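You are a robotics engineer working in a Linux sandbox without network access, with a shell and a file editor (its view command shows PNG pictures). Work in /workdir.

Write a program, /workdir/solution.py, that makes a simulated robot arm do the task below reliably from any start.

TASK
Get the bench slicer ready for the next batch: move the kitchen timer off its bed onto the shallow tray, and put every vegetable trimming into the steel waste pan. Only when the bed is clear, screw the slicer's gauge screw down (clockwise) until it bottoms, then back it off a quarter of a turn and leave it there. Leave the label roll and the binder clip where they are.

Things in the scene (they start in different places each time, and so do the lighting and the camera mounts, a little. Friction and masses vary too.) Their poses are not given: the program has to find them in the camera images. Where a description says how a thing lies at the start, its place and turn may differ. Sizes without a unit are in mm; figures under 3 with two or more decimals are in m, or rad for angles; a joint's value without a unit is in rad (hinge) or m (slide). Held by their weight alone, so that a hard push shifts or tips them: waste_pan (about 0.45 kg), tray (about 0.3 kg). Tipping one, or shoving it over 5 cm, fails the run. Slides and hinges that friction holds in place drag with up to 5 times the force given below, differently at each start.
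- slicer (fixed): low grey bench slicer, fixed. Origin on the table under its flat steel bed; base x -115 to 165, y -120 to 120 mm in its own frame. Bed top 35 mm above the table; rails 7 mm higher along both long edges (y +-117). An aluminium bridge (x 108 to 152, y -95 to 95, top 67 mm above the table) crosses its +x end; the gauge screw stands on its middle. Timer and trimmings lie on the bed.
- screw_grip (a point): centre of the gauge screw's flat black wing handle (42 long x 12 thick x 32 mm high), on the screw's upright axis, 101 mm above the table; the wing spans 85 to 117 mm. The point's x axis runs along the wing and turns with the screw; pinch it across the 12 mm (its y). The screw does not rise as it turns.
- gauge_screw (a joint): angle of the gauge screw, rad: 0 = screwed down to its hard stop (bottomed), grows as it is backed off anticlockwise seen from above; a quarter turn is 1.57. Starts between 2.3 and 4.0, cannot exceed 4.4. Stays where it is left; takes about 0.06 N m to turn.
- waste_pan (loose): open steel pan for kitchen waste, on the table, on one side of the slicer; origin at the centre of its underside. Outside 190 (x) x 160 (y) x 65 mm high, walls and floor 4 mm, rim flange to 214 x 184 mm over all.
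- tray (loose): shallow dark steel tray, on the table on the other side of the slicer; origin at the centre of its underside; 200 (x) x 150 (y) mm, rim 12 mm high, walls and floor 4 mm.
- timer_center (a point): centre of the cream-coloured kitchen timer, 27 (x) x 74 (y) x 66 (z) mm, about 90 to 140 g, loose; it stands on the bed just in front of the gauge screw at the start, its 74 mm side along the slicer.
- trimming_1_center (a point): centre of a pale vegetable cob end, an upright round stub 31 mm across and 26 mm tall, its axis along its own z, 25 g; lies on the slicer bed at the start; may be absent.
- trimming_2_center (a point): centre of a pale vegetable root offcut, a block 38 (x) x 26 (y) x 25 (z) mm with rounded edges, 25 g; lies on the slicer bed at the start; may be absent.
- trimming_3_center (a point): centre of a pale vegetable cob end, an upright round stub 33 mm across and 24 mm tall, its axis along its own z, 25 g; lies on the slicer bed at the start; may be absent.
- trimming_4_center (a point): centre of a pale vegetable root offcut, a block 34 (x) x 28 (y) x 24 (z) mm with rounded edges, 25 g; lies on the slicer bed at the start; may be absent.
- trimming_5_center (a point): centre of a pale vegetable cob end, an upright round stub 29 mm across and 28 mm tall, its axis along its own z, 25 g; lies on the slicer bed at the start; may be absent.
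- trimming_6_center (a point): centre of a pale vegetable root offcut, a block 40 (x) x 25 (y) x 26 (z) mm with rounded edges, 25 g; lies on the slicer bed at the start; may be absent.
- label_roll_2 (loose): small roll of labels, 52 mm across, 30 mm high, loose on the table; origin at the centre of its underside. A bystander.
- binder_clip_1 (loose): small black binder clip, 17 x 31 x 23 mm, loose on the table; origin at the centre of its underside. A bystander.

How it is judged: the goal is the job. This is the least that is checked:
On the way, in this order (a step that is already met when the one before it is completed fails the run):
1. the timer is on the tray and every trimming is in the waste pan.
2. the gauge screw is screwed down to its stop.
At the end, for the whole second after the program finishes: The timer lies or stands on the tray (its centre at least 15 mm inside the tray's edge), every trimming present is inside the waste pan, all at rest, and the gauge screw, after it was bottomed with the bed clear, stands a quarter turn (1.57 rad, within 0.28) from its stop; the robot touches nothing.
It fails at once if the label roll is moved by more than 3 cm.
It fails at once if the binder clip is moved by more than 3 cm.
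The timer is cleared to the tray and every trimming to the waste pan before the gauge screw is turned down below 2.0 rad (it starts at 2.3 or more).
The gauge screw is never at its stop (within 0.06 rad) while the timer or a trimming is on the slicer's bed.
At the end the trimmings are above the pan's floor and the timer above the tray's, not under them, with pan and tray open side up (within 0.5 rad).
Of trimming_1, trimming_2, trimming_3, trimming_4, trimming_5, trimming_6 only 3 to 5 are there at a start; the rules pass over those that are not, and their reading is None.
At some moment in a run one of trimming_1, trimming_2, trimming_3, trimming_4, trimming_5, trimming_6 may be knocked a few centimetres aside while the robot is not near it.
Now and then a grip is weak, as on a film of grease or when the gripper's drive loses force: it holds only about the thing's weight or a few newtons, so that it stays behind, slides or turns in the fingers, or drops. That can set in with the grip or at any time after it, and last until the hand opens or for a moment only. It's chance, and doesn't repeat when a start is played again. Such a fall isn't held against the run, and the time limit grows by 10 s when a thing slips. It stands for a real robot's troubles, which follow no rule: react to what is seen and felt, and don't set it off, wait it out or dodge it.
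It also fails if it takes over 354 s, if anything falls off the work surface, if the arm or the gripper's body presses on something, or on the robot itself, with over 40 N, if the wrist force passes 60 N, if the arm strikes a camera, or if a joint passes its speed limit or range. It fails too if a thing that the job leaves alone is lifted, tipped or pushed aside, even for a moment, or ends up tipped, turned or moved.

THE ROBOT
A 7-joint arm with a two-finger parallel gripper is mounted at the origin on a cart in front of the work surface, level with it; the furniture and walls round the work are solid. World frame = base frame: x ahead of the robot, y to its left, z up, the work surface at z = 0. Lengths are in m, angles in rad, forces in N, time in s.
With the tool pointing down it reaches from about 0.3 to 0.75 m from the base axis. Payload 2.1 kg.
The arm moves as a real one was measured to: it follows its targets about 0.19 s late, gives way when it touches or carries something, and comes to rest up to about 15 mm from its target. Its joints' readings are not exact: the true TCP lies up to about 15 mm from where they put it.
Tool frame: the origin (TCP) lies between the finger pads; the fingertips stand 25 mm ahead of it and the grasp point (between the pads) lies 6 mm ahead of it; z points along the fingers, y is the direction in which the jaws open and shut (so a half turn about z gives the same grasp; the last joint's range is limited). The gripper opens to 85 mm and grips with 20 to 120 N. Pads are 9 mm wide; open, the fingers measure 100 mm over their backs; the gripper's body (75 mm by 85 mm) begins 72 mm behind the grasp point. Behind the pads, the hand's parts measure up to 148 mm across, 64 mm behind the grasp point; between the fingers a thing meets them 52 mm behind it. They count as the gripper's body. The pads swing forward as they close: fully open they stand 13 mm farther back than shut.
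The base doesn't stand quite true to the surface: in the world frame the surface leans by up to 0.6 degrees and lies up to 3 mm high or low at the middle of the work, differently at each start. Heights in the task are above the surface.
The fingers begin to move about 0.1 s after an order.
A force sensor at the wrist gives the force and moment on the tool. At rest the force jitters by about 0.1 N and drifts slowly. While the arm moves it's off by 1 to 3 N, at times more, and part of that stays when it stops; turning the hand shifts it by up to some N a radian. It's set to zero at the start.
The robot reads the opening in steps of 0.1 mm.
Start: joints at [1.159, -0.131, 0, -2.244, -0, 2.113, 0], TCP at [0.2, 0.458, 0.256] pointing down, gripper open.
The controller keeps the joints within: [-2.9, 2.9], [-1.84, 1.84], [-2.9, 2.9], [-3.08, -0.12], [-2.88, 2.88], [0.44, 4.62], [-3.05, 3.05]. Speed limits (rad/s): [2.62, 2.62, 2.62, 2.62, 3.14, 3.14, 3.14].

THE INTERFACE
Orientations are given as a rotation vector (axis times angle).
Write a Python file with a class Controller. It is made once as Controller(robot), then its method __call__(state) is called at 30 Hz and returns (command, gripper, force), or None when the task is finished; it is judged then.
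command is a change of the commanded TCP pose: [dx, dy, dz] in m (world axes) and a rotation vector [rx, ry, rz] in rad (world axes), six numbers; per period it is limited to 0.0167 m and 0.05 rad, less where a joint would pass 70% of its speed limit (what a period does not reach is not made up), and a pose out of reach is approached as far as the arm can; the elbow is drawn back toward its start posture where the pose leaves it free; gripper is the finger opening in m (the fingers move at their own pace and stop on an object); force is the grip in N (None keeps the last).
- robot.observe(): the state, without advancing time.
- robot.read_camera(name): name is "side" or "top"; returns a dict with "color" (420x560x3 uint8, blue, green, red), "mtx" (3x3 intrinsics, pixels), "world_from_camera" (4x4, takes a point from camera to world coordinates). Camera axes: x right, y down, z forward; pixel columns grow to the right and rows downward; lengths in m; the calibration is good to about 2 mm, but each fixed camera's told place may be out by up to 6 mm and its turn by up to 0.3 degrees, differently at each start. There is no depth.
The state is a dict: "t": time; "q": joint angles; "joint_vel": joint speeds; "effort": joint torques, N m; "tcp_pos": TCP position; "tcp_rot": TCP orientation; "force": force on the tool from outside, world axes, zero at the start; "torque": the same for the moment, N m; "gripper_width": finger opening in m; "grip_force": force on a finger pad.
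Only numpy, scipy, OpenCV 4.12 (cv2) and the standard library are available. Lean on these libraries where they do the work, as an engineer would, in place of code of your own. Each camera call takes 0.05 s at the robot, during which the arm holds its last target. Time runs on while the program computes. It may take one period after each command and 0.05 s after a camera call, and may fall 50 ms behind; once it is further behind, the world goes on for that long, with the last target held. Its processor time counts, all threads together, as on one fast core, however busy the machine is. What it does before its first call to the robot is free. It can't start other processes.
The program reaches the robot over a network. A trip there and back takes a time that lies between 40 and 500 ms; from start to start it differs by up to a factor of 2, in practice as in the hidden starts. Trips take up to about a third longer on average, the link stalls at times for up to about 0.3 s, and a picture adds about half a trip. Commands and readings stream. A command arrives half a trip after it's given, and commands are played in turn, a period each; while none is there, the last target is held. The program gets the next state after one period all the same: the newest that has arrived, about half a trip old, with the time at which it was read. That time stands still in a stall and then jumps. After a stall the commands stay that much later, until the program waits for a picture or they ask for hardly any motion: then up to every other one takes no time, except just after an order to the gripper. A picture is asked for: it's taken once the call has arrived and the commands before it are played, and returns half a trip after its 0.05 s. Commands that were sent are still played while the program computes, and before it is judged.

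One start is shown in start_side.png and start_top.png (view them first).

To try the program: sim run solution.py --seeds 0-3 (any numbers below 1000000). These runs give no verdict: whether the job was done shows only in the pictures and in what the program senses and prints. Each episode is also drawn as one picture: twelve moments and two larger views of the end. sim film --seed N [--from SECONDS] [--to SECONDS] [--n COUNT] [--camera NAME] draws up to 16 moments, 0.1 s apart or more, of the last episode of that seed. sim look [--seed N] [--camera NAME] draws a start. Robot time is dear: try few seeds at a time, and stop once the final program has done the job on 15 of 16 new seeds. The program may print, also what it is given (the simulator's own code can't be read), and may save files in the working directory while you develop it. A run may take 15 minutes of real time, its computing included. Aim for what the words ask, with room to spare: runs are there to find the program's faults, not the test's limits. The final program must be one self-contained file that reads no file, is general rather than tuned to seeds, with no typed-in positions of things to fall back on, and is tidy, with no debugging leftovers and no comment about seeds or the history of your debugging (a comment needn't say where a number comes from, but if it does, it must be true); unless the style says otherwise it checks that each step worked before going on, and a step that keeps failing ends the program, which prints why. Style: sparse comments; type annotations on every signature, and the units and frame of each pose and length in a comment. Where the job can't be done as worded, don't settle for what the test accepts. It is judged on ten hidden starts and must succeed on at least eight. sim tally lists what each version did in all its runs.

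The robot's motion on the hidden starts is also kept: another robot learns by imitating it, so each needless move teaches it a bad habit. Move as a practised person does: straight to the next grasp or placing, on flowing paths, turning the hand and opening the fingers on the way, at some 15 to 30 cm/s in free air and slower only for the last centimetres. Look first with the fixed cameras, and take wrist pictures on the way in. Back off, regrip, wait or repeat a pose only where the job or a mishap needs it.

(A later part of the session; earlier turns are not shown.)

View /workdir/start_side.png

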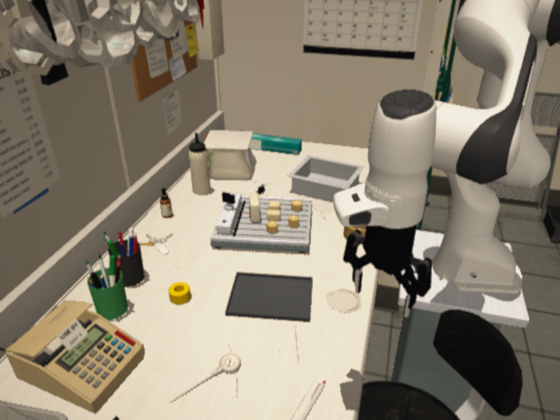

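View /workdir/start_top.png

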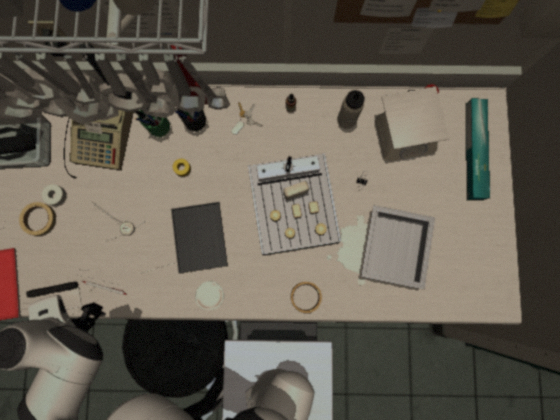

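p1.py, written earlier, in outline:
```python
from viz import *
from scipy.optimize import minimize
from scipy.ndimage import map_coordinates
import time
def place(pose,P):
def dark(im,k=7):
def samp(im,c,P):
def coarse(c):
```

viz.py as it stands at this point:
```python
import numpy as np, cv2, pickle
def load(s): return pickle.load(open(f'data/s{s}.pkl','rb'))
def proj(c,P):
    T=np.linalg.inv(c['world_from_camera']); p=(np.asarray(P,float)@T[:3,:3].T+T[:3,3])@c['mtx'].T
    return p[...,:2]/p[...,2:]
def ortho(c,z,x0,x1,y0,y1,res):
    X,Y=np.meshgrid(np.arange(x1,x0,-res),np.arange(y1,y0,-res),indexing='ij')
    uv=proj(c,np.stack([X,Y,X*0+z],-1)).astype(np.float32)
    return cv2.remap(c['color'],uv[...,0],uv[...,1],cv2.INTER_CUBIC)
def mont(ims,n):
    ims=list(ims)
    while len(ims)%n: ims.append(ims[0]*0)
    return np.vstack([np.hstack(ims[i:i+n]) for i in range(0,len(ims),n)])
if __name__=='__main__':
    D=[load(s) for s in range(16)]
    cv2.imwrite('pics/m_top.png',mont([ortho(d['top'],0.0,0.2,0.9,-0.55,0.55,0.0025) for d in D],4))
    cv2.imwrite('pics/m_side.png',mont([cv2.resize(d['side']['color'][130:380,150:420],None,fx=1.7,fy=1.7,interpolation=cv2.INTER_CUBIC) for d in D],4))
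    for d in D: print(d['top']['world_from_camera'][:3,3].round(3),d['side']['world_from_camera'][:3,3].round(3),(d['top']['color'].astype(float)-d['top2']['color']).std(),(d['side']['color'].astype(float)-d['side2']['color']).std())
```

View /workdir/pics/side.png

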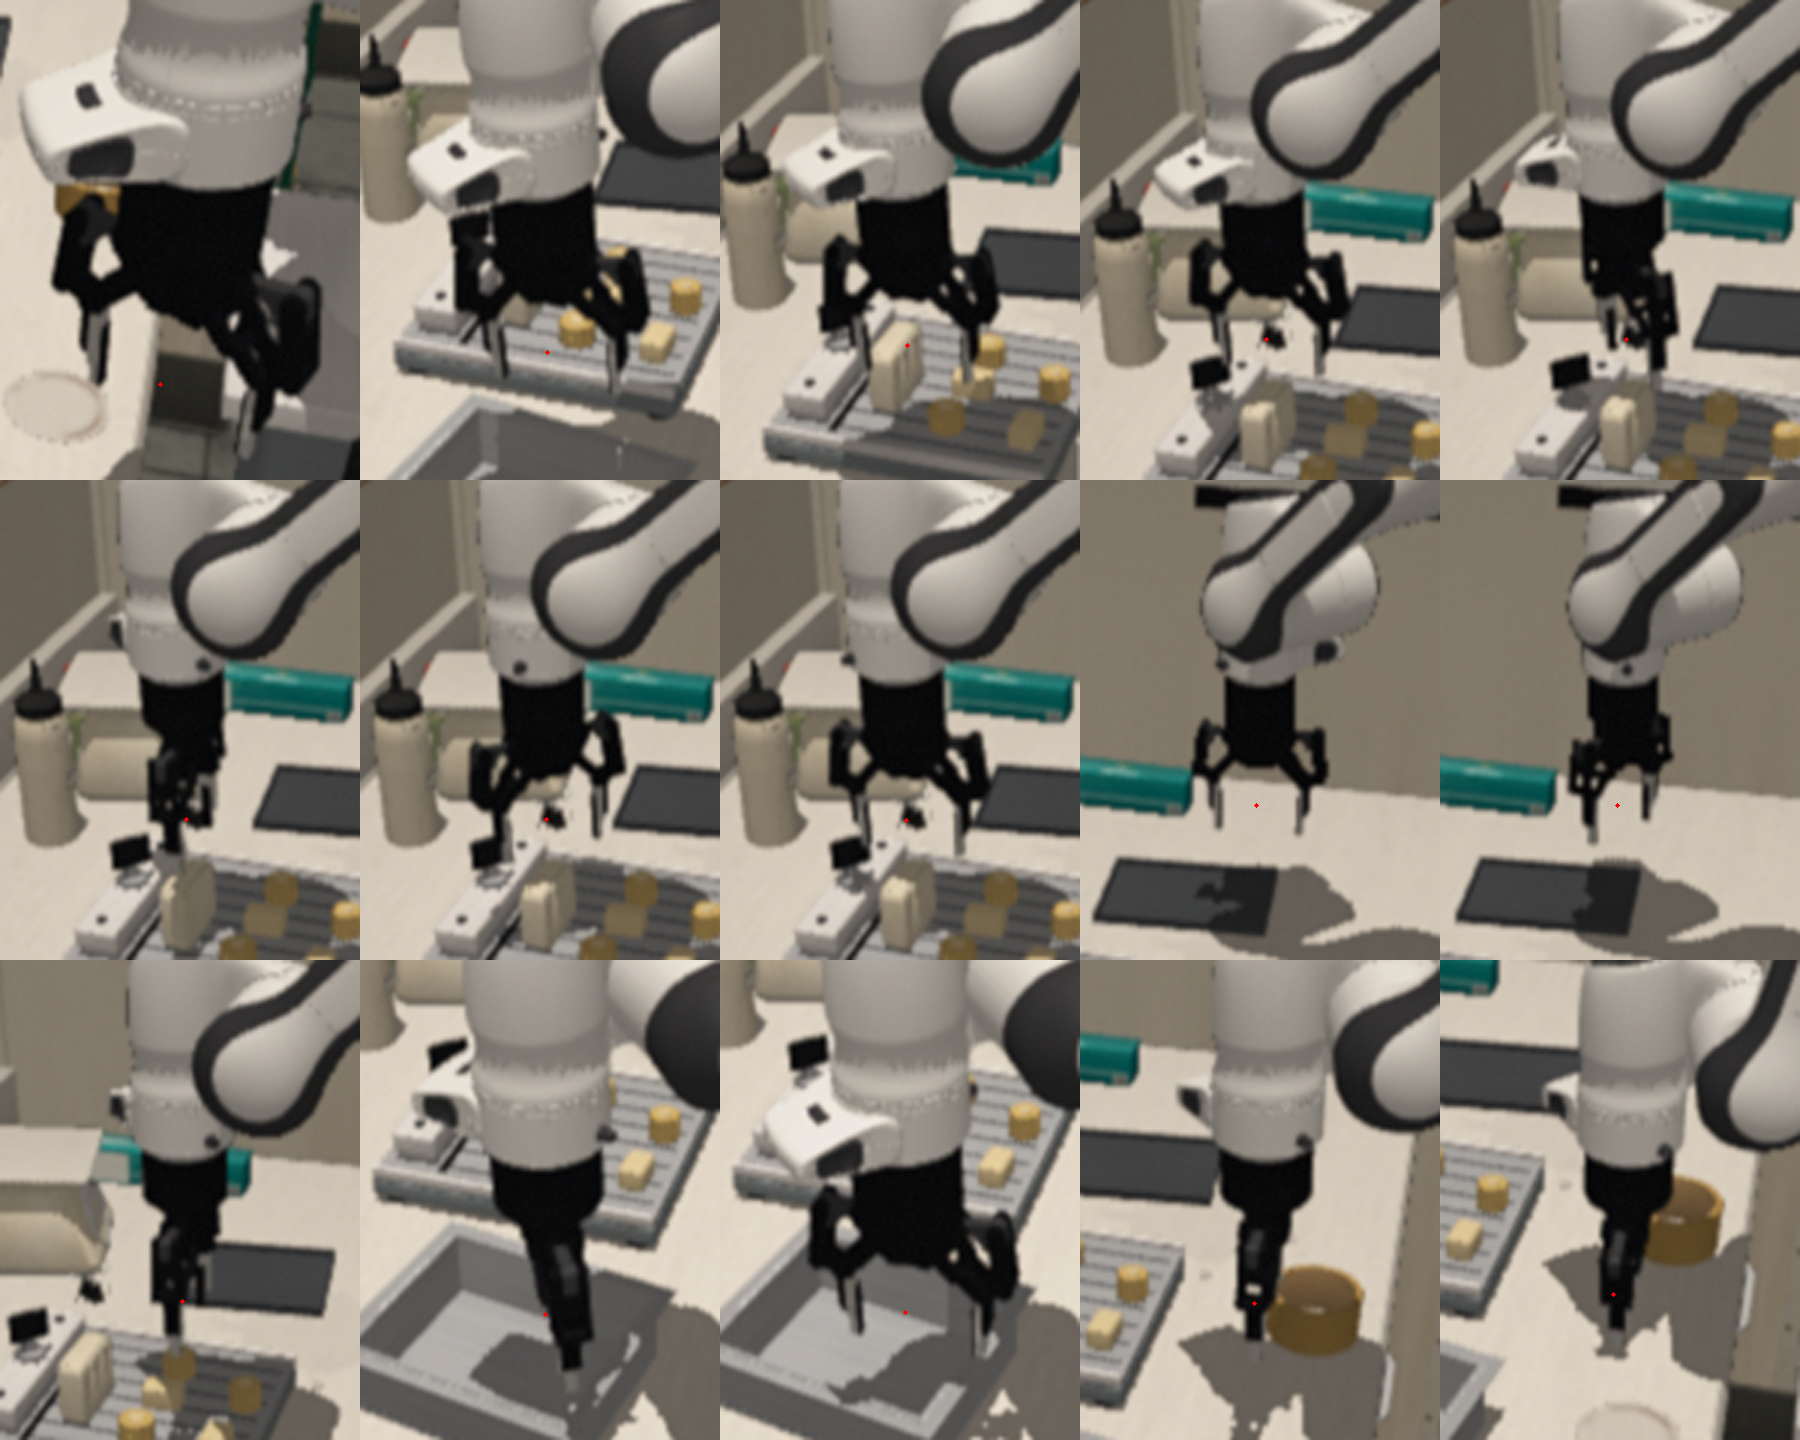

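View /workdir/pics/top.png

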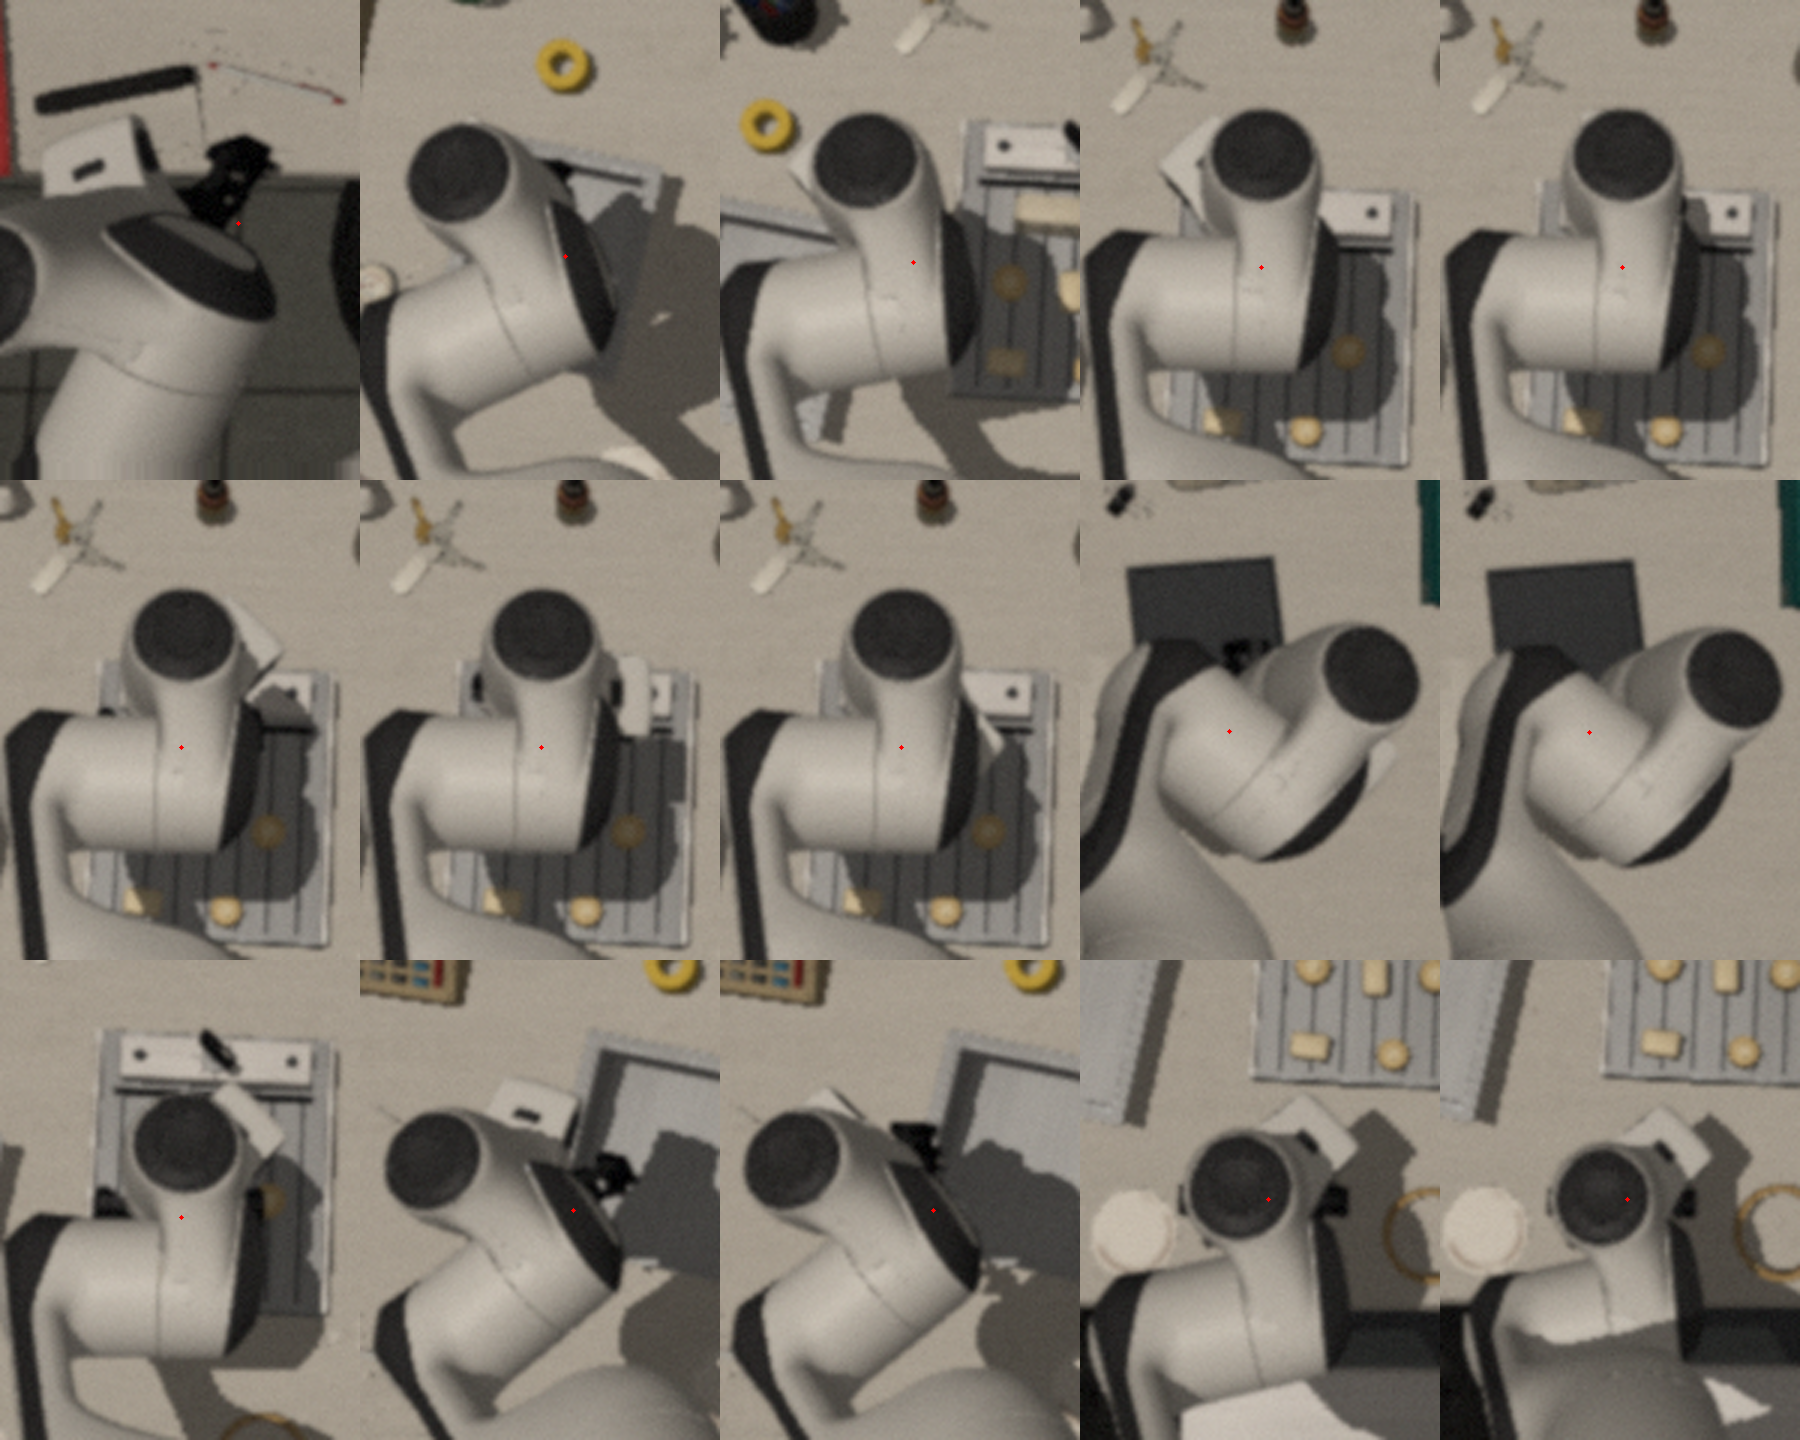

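```bash
cd /workdir; cat > v3.py <<'E'
from p1 import *
A=[];Bs=[]
for s in range(16):
    d=load(s);m,p=coarse(d['top']);p1,f=refine(d['top'],p,1);p2,f2=refine(d['side'],p1,1)
    print(s,round(m,2),((p2-p1)*1000).round(1),round(f2,2))
    for c,p,L in((d['top'],p1,A),(d['side'],p2,Bs)):
        im=cv2.GaussianBlur(c['color'].astype(np.float32),(0,0),0.7)+5
        y=np.log((im[...,1]+im[...,2])/2/im[...,0])
        y-=np.median(samp(y,c,place(p,G+[0,.012,0])))
        u=proj(c,place(p,[0.02,0,0.05]))
        v=cv2.getRectSubPix(y,(120,110 if L is A else 80),tuple(u))
        L.append(cv2.resize(cv2.applyColorMap(np.clip((v+.1)/.6*255,0,255).astype(np.uint8),cv2.COLORMAP_TURBO),None,fx=2.5,fy=2.5))
cv2.imwrite('pics/a.png',np.vstack([mont(A,6),mont(Bs,6)]))
E
python3 v3.py
```

View /workdir/pics/a.png

```text
0 0.63 [ 8.8  9.9 27.6] 0.86
1 0.64 [ 1.9 -8.2  2. ] 1.32
2 0.46 [-1.  14.3 13.5] 1.03
3 0.63 [ 3.1 -0.5 14.5] 1.28
4 0.61 [ 6.   1.9 11.6] 0.98
5 0.57 [ 1.2  1.6 -7.2] 1.21
6 0.57 [-0.2 -0.3 -9.3] 1.24
7 0.6 [  0.1  -0.5 -10.1] 1.2
8 0.58 [ 0.3 -9.8 -3. ] 1.34
9 0.61 [-9.9 17.4 15.9] 1.16
10 0.65 [-1.3  9.1 22.2] 0.66
11 0.64 [-8.9  2.  32.3] 0.47
12 0.65 [ 3.2 -4.   2.7] 1.23
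13 0.63 [-8.  -3.2 11.3] 1.32
14 0.73 [ 6.9 -5.6 -6.2] 1.55
15 0.47 [-4.7  4.8  0.4] 1.21
```

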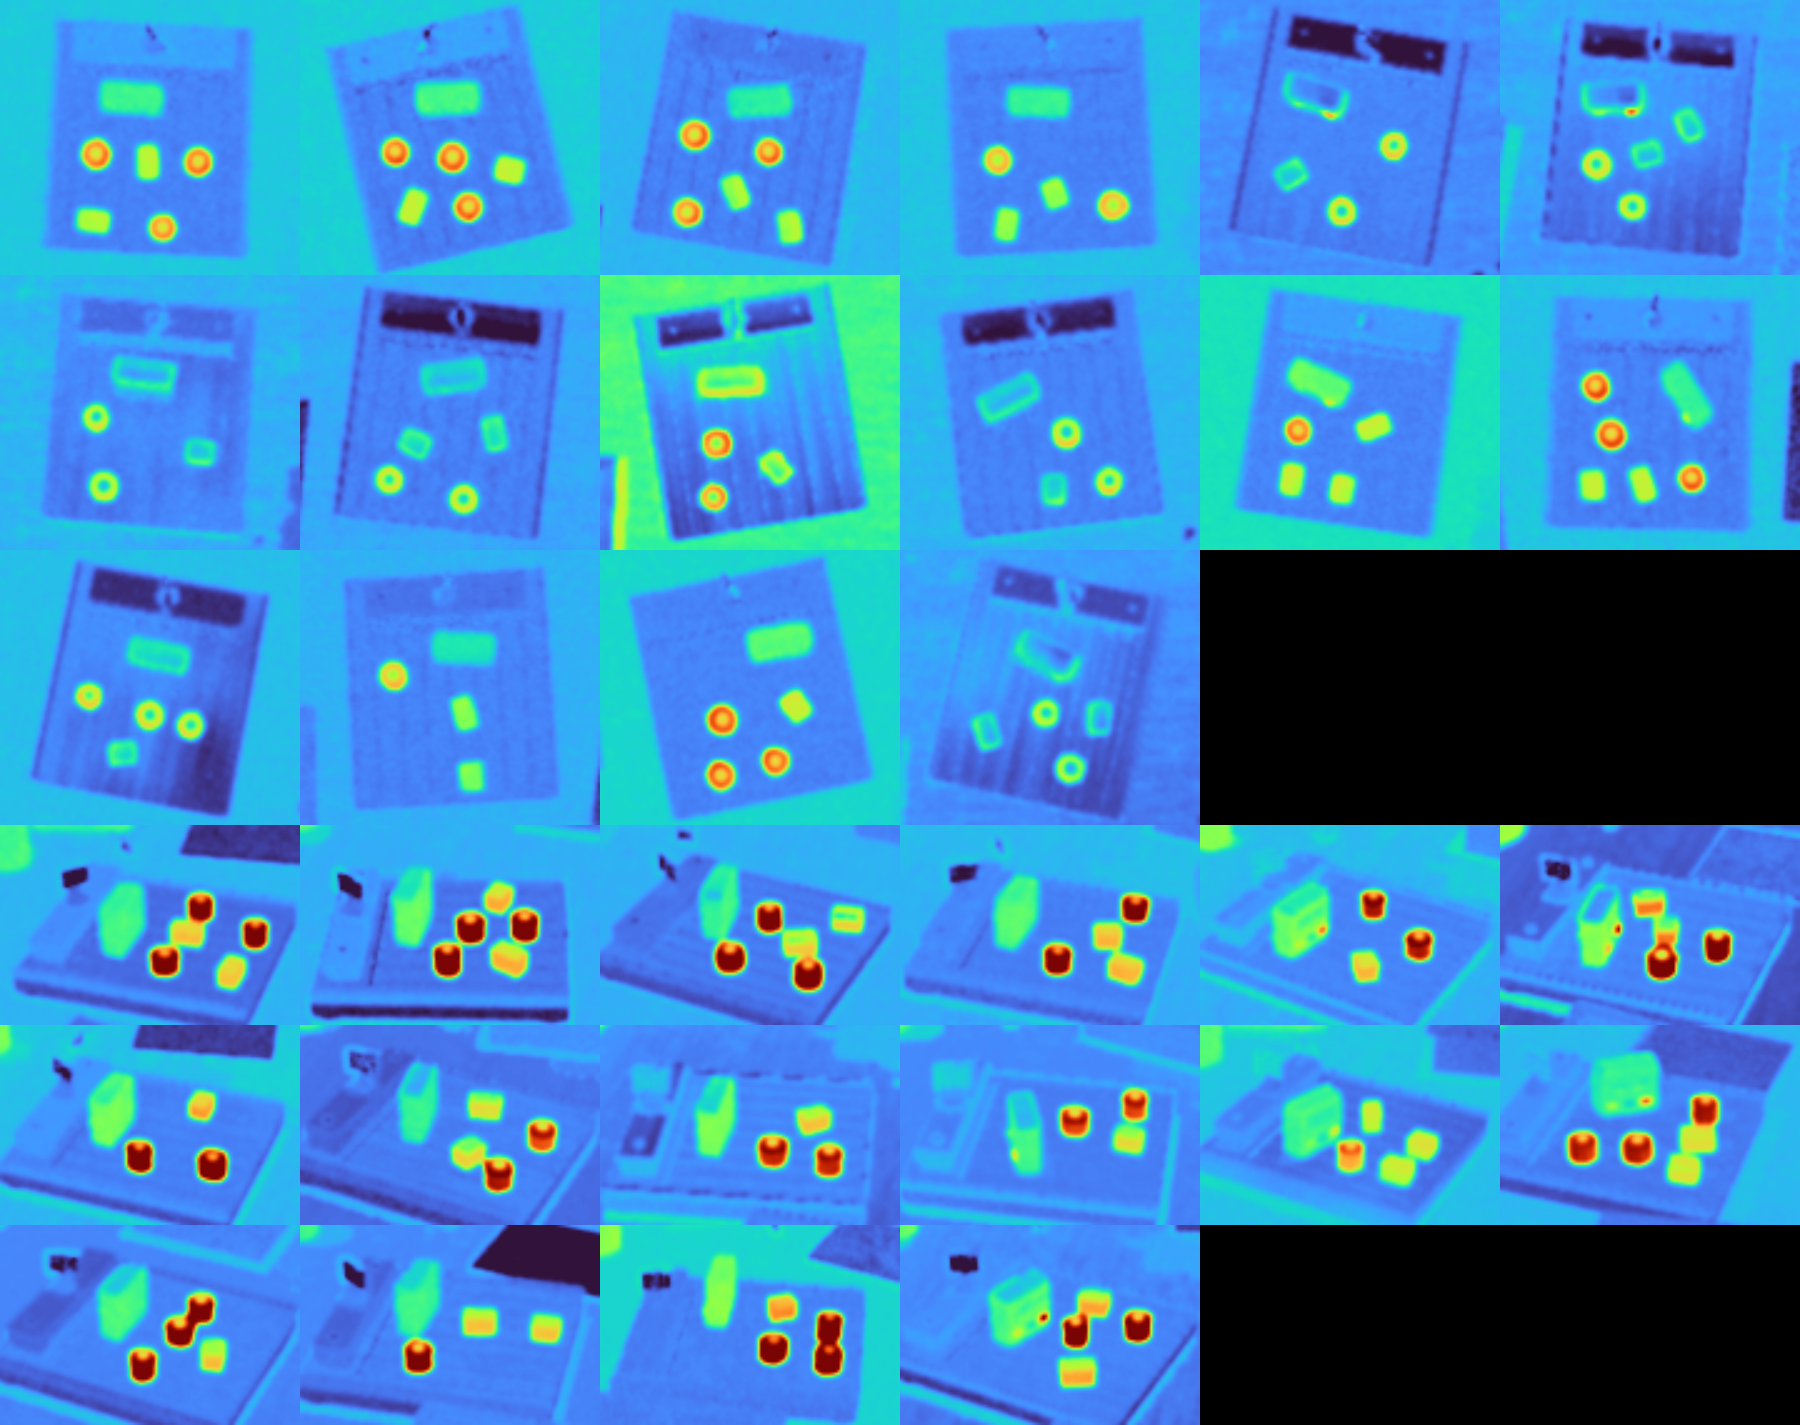

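```bash
cd /workdir; sed -i 's|y=np.log((im.*|l=np.log(im); y=2*(l[...,1]-.8*l[...,0]-.2*l[...,2])|' v3.py; python3 v3.py >/dev/null
```

View /workdir/pics/a.png

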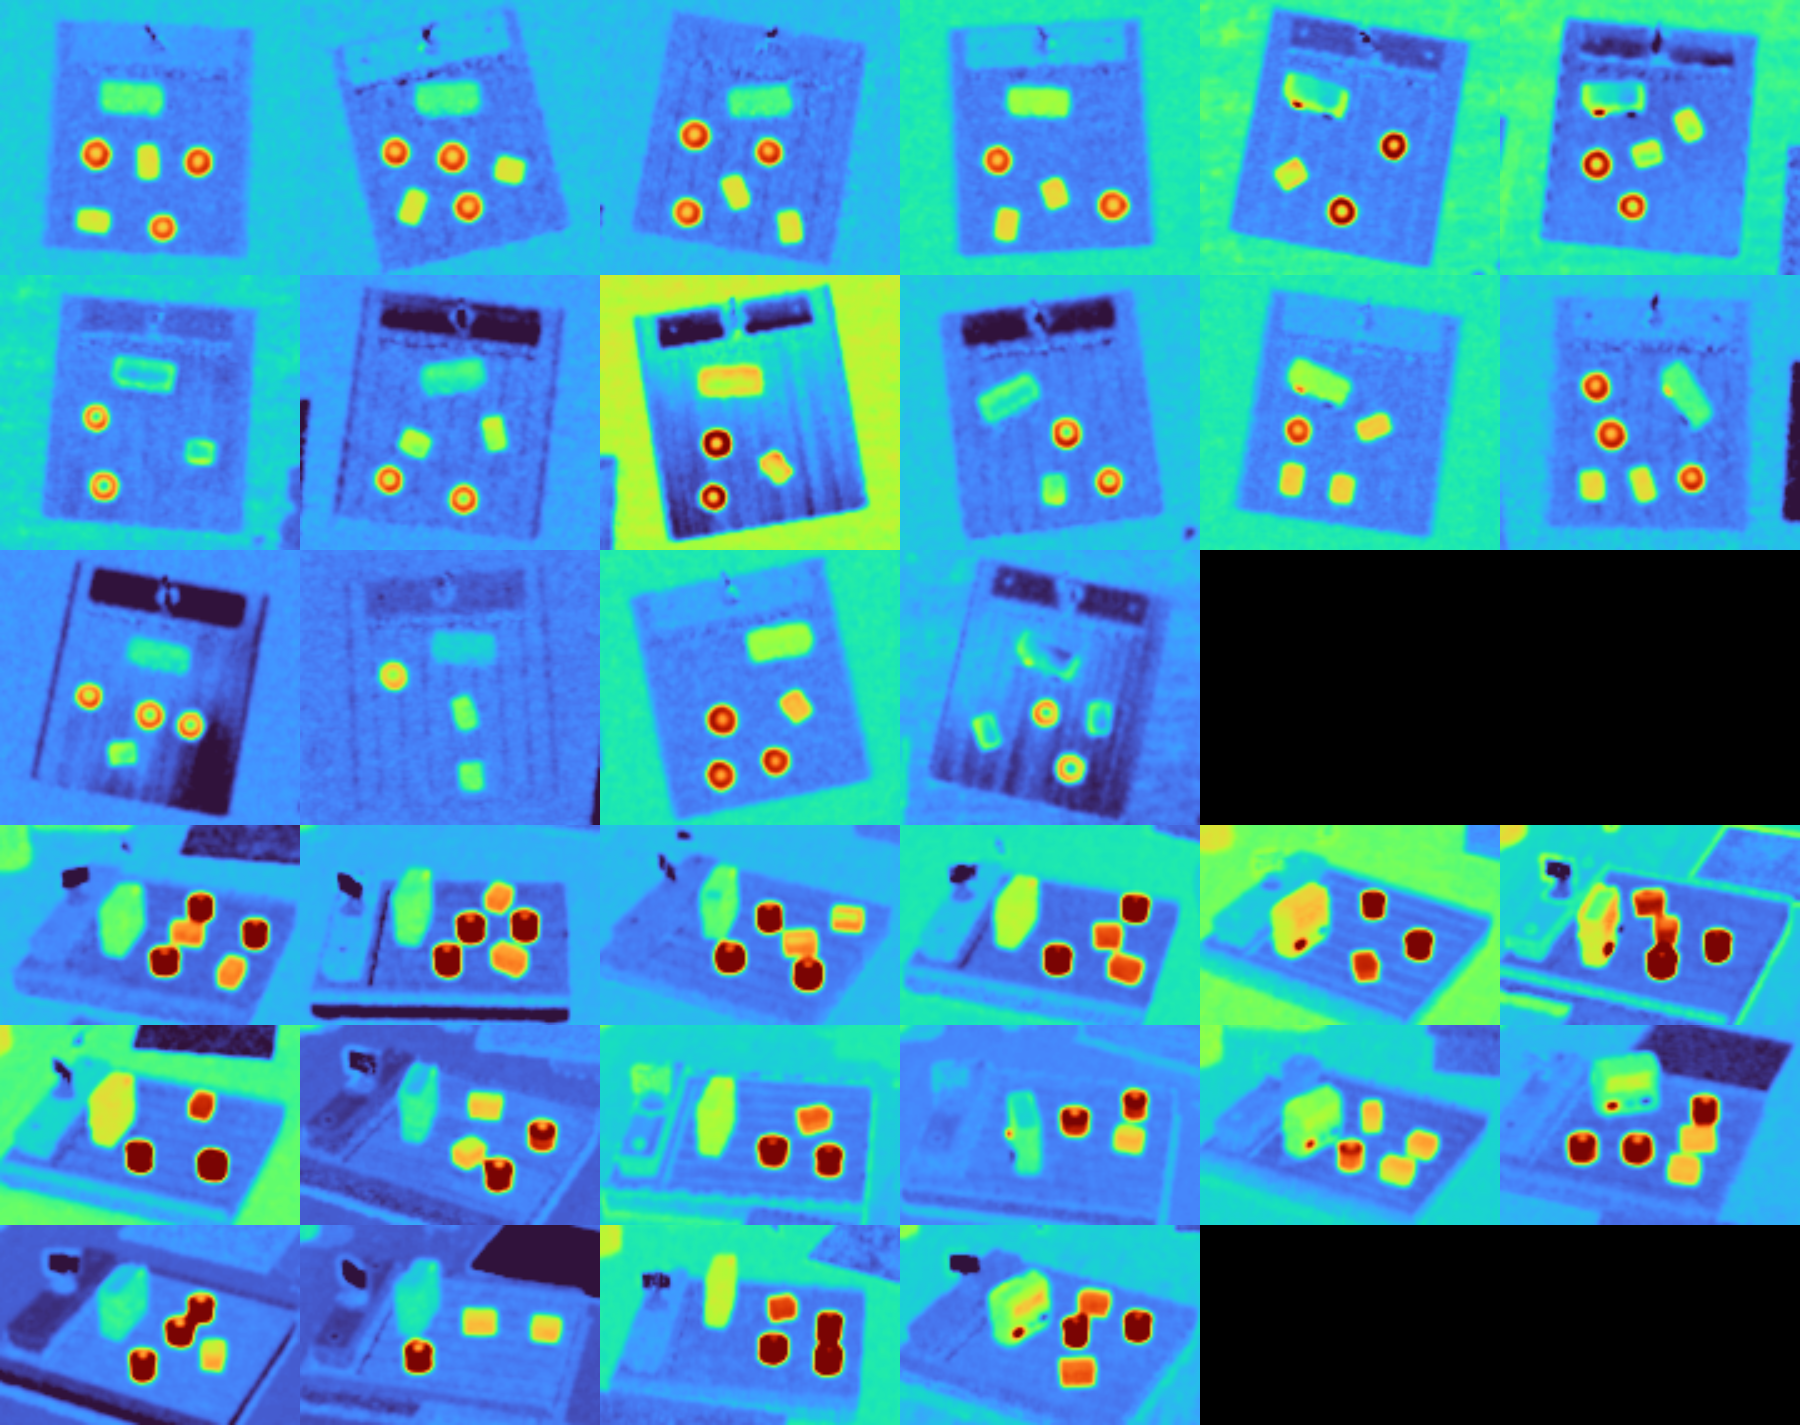

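```bash
cd /workdir; cat > a2.py <<'E'
from viz import *
from scipy.spatial.transform import Rotation as R
np.set_printoptions(precision=4,suppress=True,linewidth=200)
log,pics=pickle.load(open('data/e1_0.pkl','rb'))
DH=[(0,.333,0),(0,0,-1),(0,.316,1),(.0825,0,1),(-.0825,.384,-1),(0,0,1),(.088,0,1)]
def fk(q):
    T=np.eye(4)
    for (a,d,s),t in zip(DH,q):
        ca=1-abs(s);c,n=np.cos(t),np.sin(t)
        T=T@np.array([[c,-n,0,a],[n*ca,c*ca,-s,-s*d],[n*s,c*s,ca,ca*d],[0,0,0,1]])
    return T
for d in pics[::4]:
    st=d['st'];T=fk(st['q']);print(st['q'],T[:3,:3].T@(st['tcp_pos']-T[:3,3]),(R.from_matrix(T[:3,:3]).inv()*R.from_rotvec(st['tcp_rot'])).as_rotvec())
ims=[]
for i,ax in ((0,1),(12,1),(3,1),(8,1),(11,0),(13,0),(14,0)):
    d=pics[i];st=d['st'];h=.1 if ax else .05
    Z,Y=np.meshgrid(np.arange(-.2,.06,.0005),np.arange(-h,h,.0005),indexing='ij')
    P=np.stack([Y*(1-ax),Y*ax,Z],-1)@R.from_rotvec(st['tcp_rot']).as_matrix().T+st['tcp_pos']
    uv=proj(d['side'],P).astype(np.float32);im=cv2.remap(d['side']['color'],uv[...,0],uv[...,1],cv2.INTER_CUBIC)
    im=(255*(im/255)**.6).astype(np.uint8);im[::40,::4]=(0,0,255);im[::4,(int(round(h/.0005))%40)::40]=(0,0,255);im[400]=(0,255,0);im[:,int(round(h/.0005))]=(0,255,0);ims.append(im)
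b=np.hstack(ims[4:]);cv2.imwrite('pics/a.png',np.vstack([np.hstack(ims[:4]),np.pad(b,((0,0),(0,1600-b.shape[1]),(0,0)))]))
print(np.array([l[0]['t'] for l in log[1:60]]))
for d in pics[:6]: print(log[d['i']-1][0]['t'],d['st']['t'],[l[0]['t'] for l in log[d['i']:d['i']+4]])
E
python3 a2.py
```

View /workdir/pics/a.png

```text
[ 1.159  -0.1283  0.     -2.2436 -0.      2.1122 -0.    ] [ 0.     -0.      0.2734] [ 0.  0. -0.]
[ 0.0812  0.2658 -0.086  -2.0088  0.0314  2.2738 -0.8322] [ 0.     -0.      0.2734] [0. 0. 0.]
[-0.5324  0.2315 -0.1277 -2.1399  0.0374  2.3514  0.8924] [-0.     -0.      0.2734] [ 0. -0. -0.]
[ 0.5361  0.2382  0.1256 -2.1403 -0.0577  2.374  -0.8623] [ 0.     -0.      0.2734] [0. 0. 0.]
[0.575  0.6083 0.65   0.675  0.725  0.7417 0.775  0.8167 0.8583 0.8917 0.9083 0.9417 0.9833 1.0167 1.0583 1.075  1.1083 1.15   1.175  1.2167 1.25   1.2833 1.3    1.35   1.3667 1.4167 1.4333 1.4833
 1.525  1.5417 1.5917 1.6167 1.6417 1.6833 1.7167 1.7583 1.775  1.8083 1.85   1.8833 1.9167 1.9333 1.9917 2.025  2.05   2.0917 2.1167 2.15   2.1833 2.2167 2.2417 2.2833 2.325  2.35   2.3833 2.425
 2.45   2.475  2.5   ]
58.2917 0.5583 [0.0, 0.575, 0.6083, 0.65]
4.0167 4.6667 [4.05, 4.7, 4.7333, 4.7667]
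7.125 7.8 [7.15, 7.8333, 7.875, 7.9]
10.2667 10.95 [10.3, 11.0, 11.0333, 11.0583]
13.425 14.1 [13.475, 14.1333, 14.1583, 14.2]
16.5417 17.2667 [16.6, 17.3083, 17.325, 17.3667]
```

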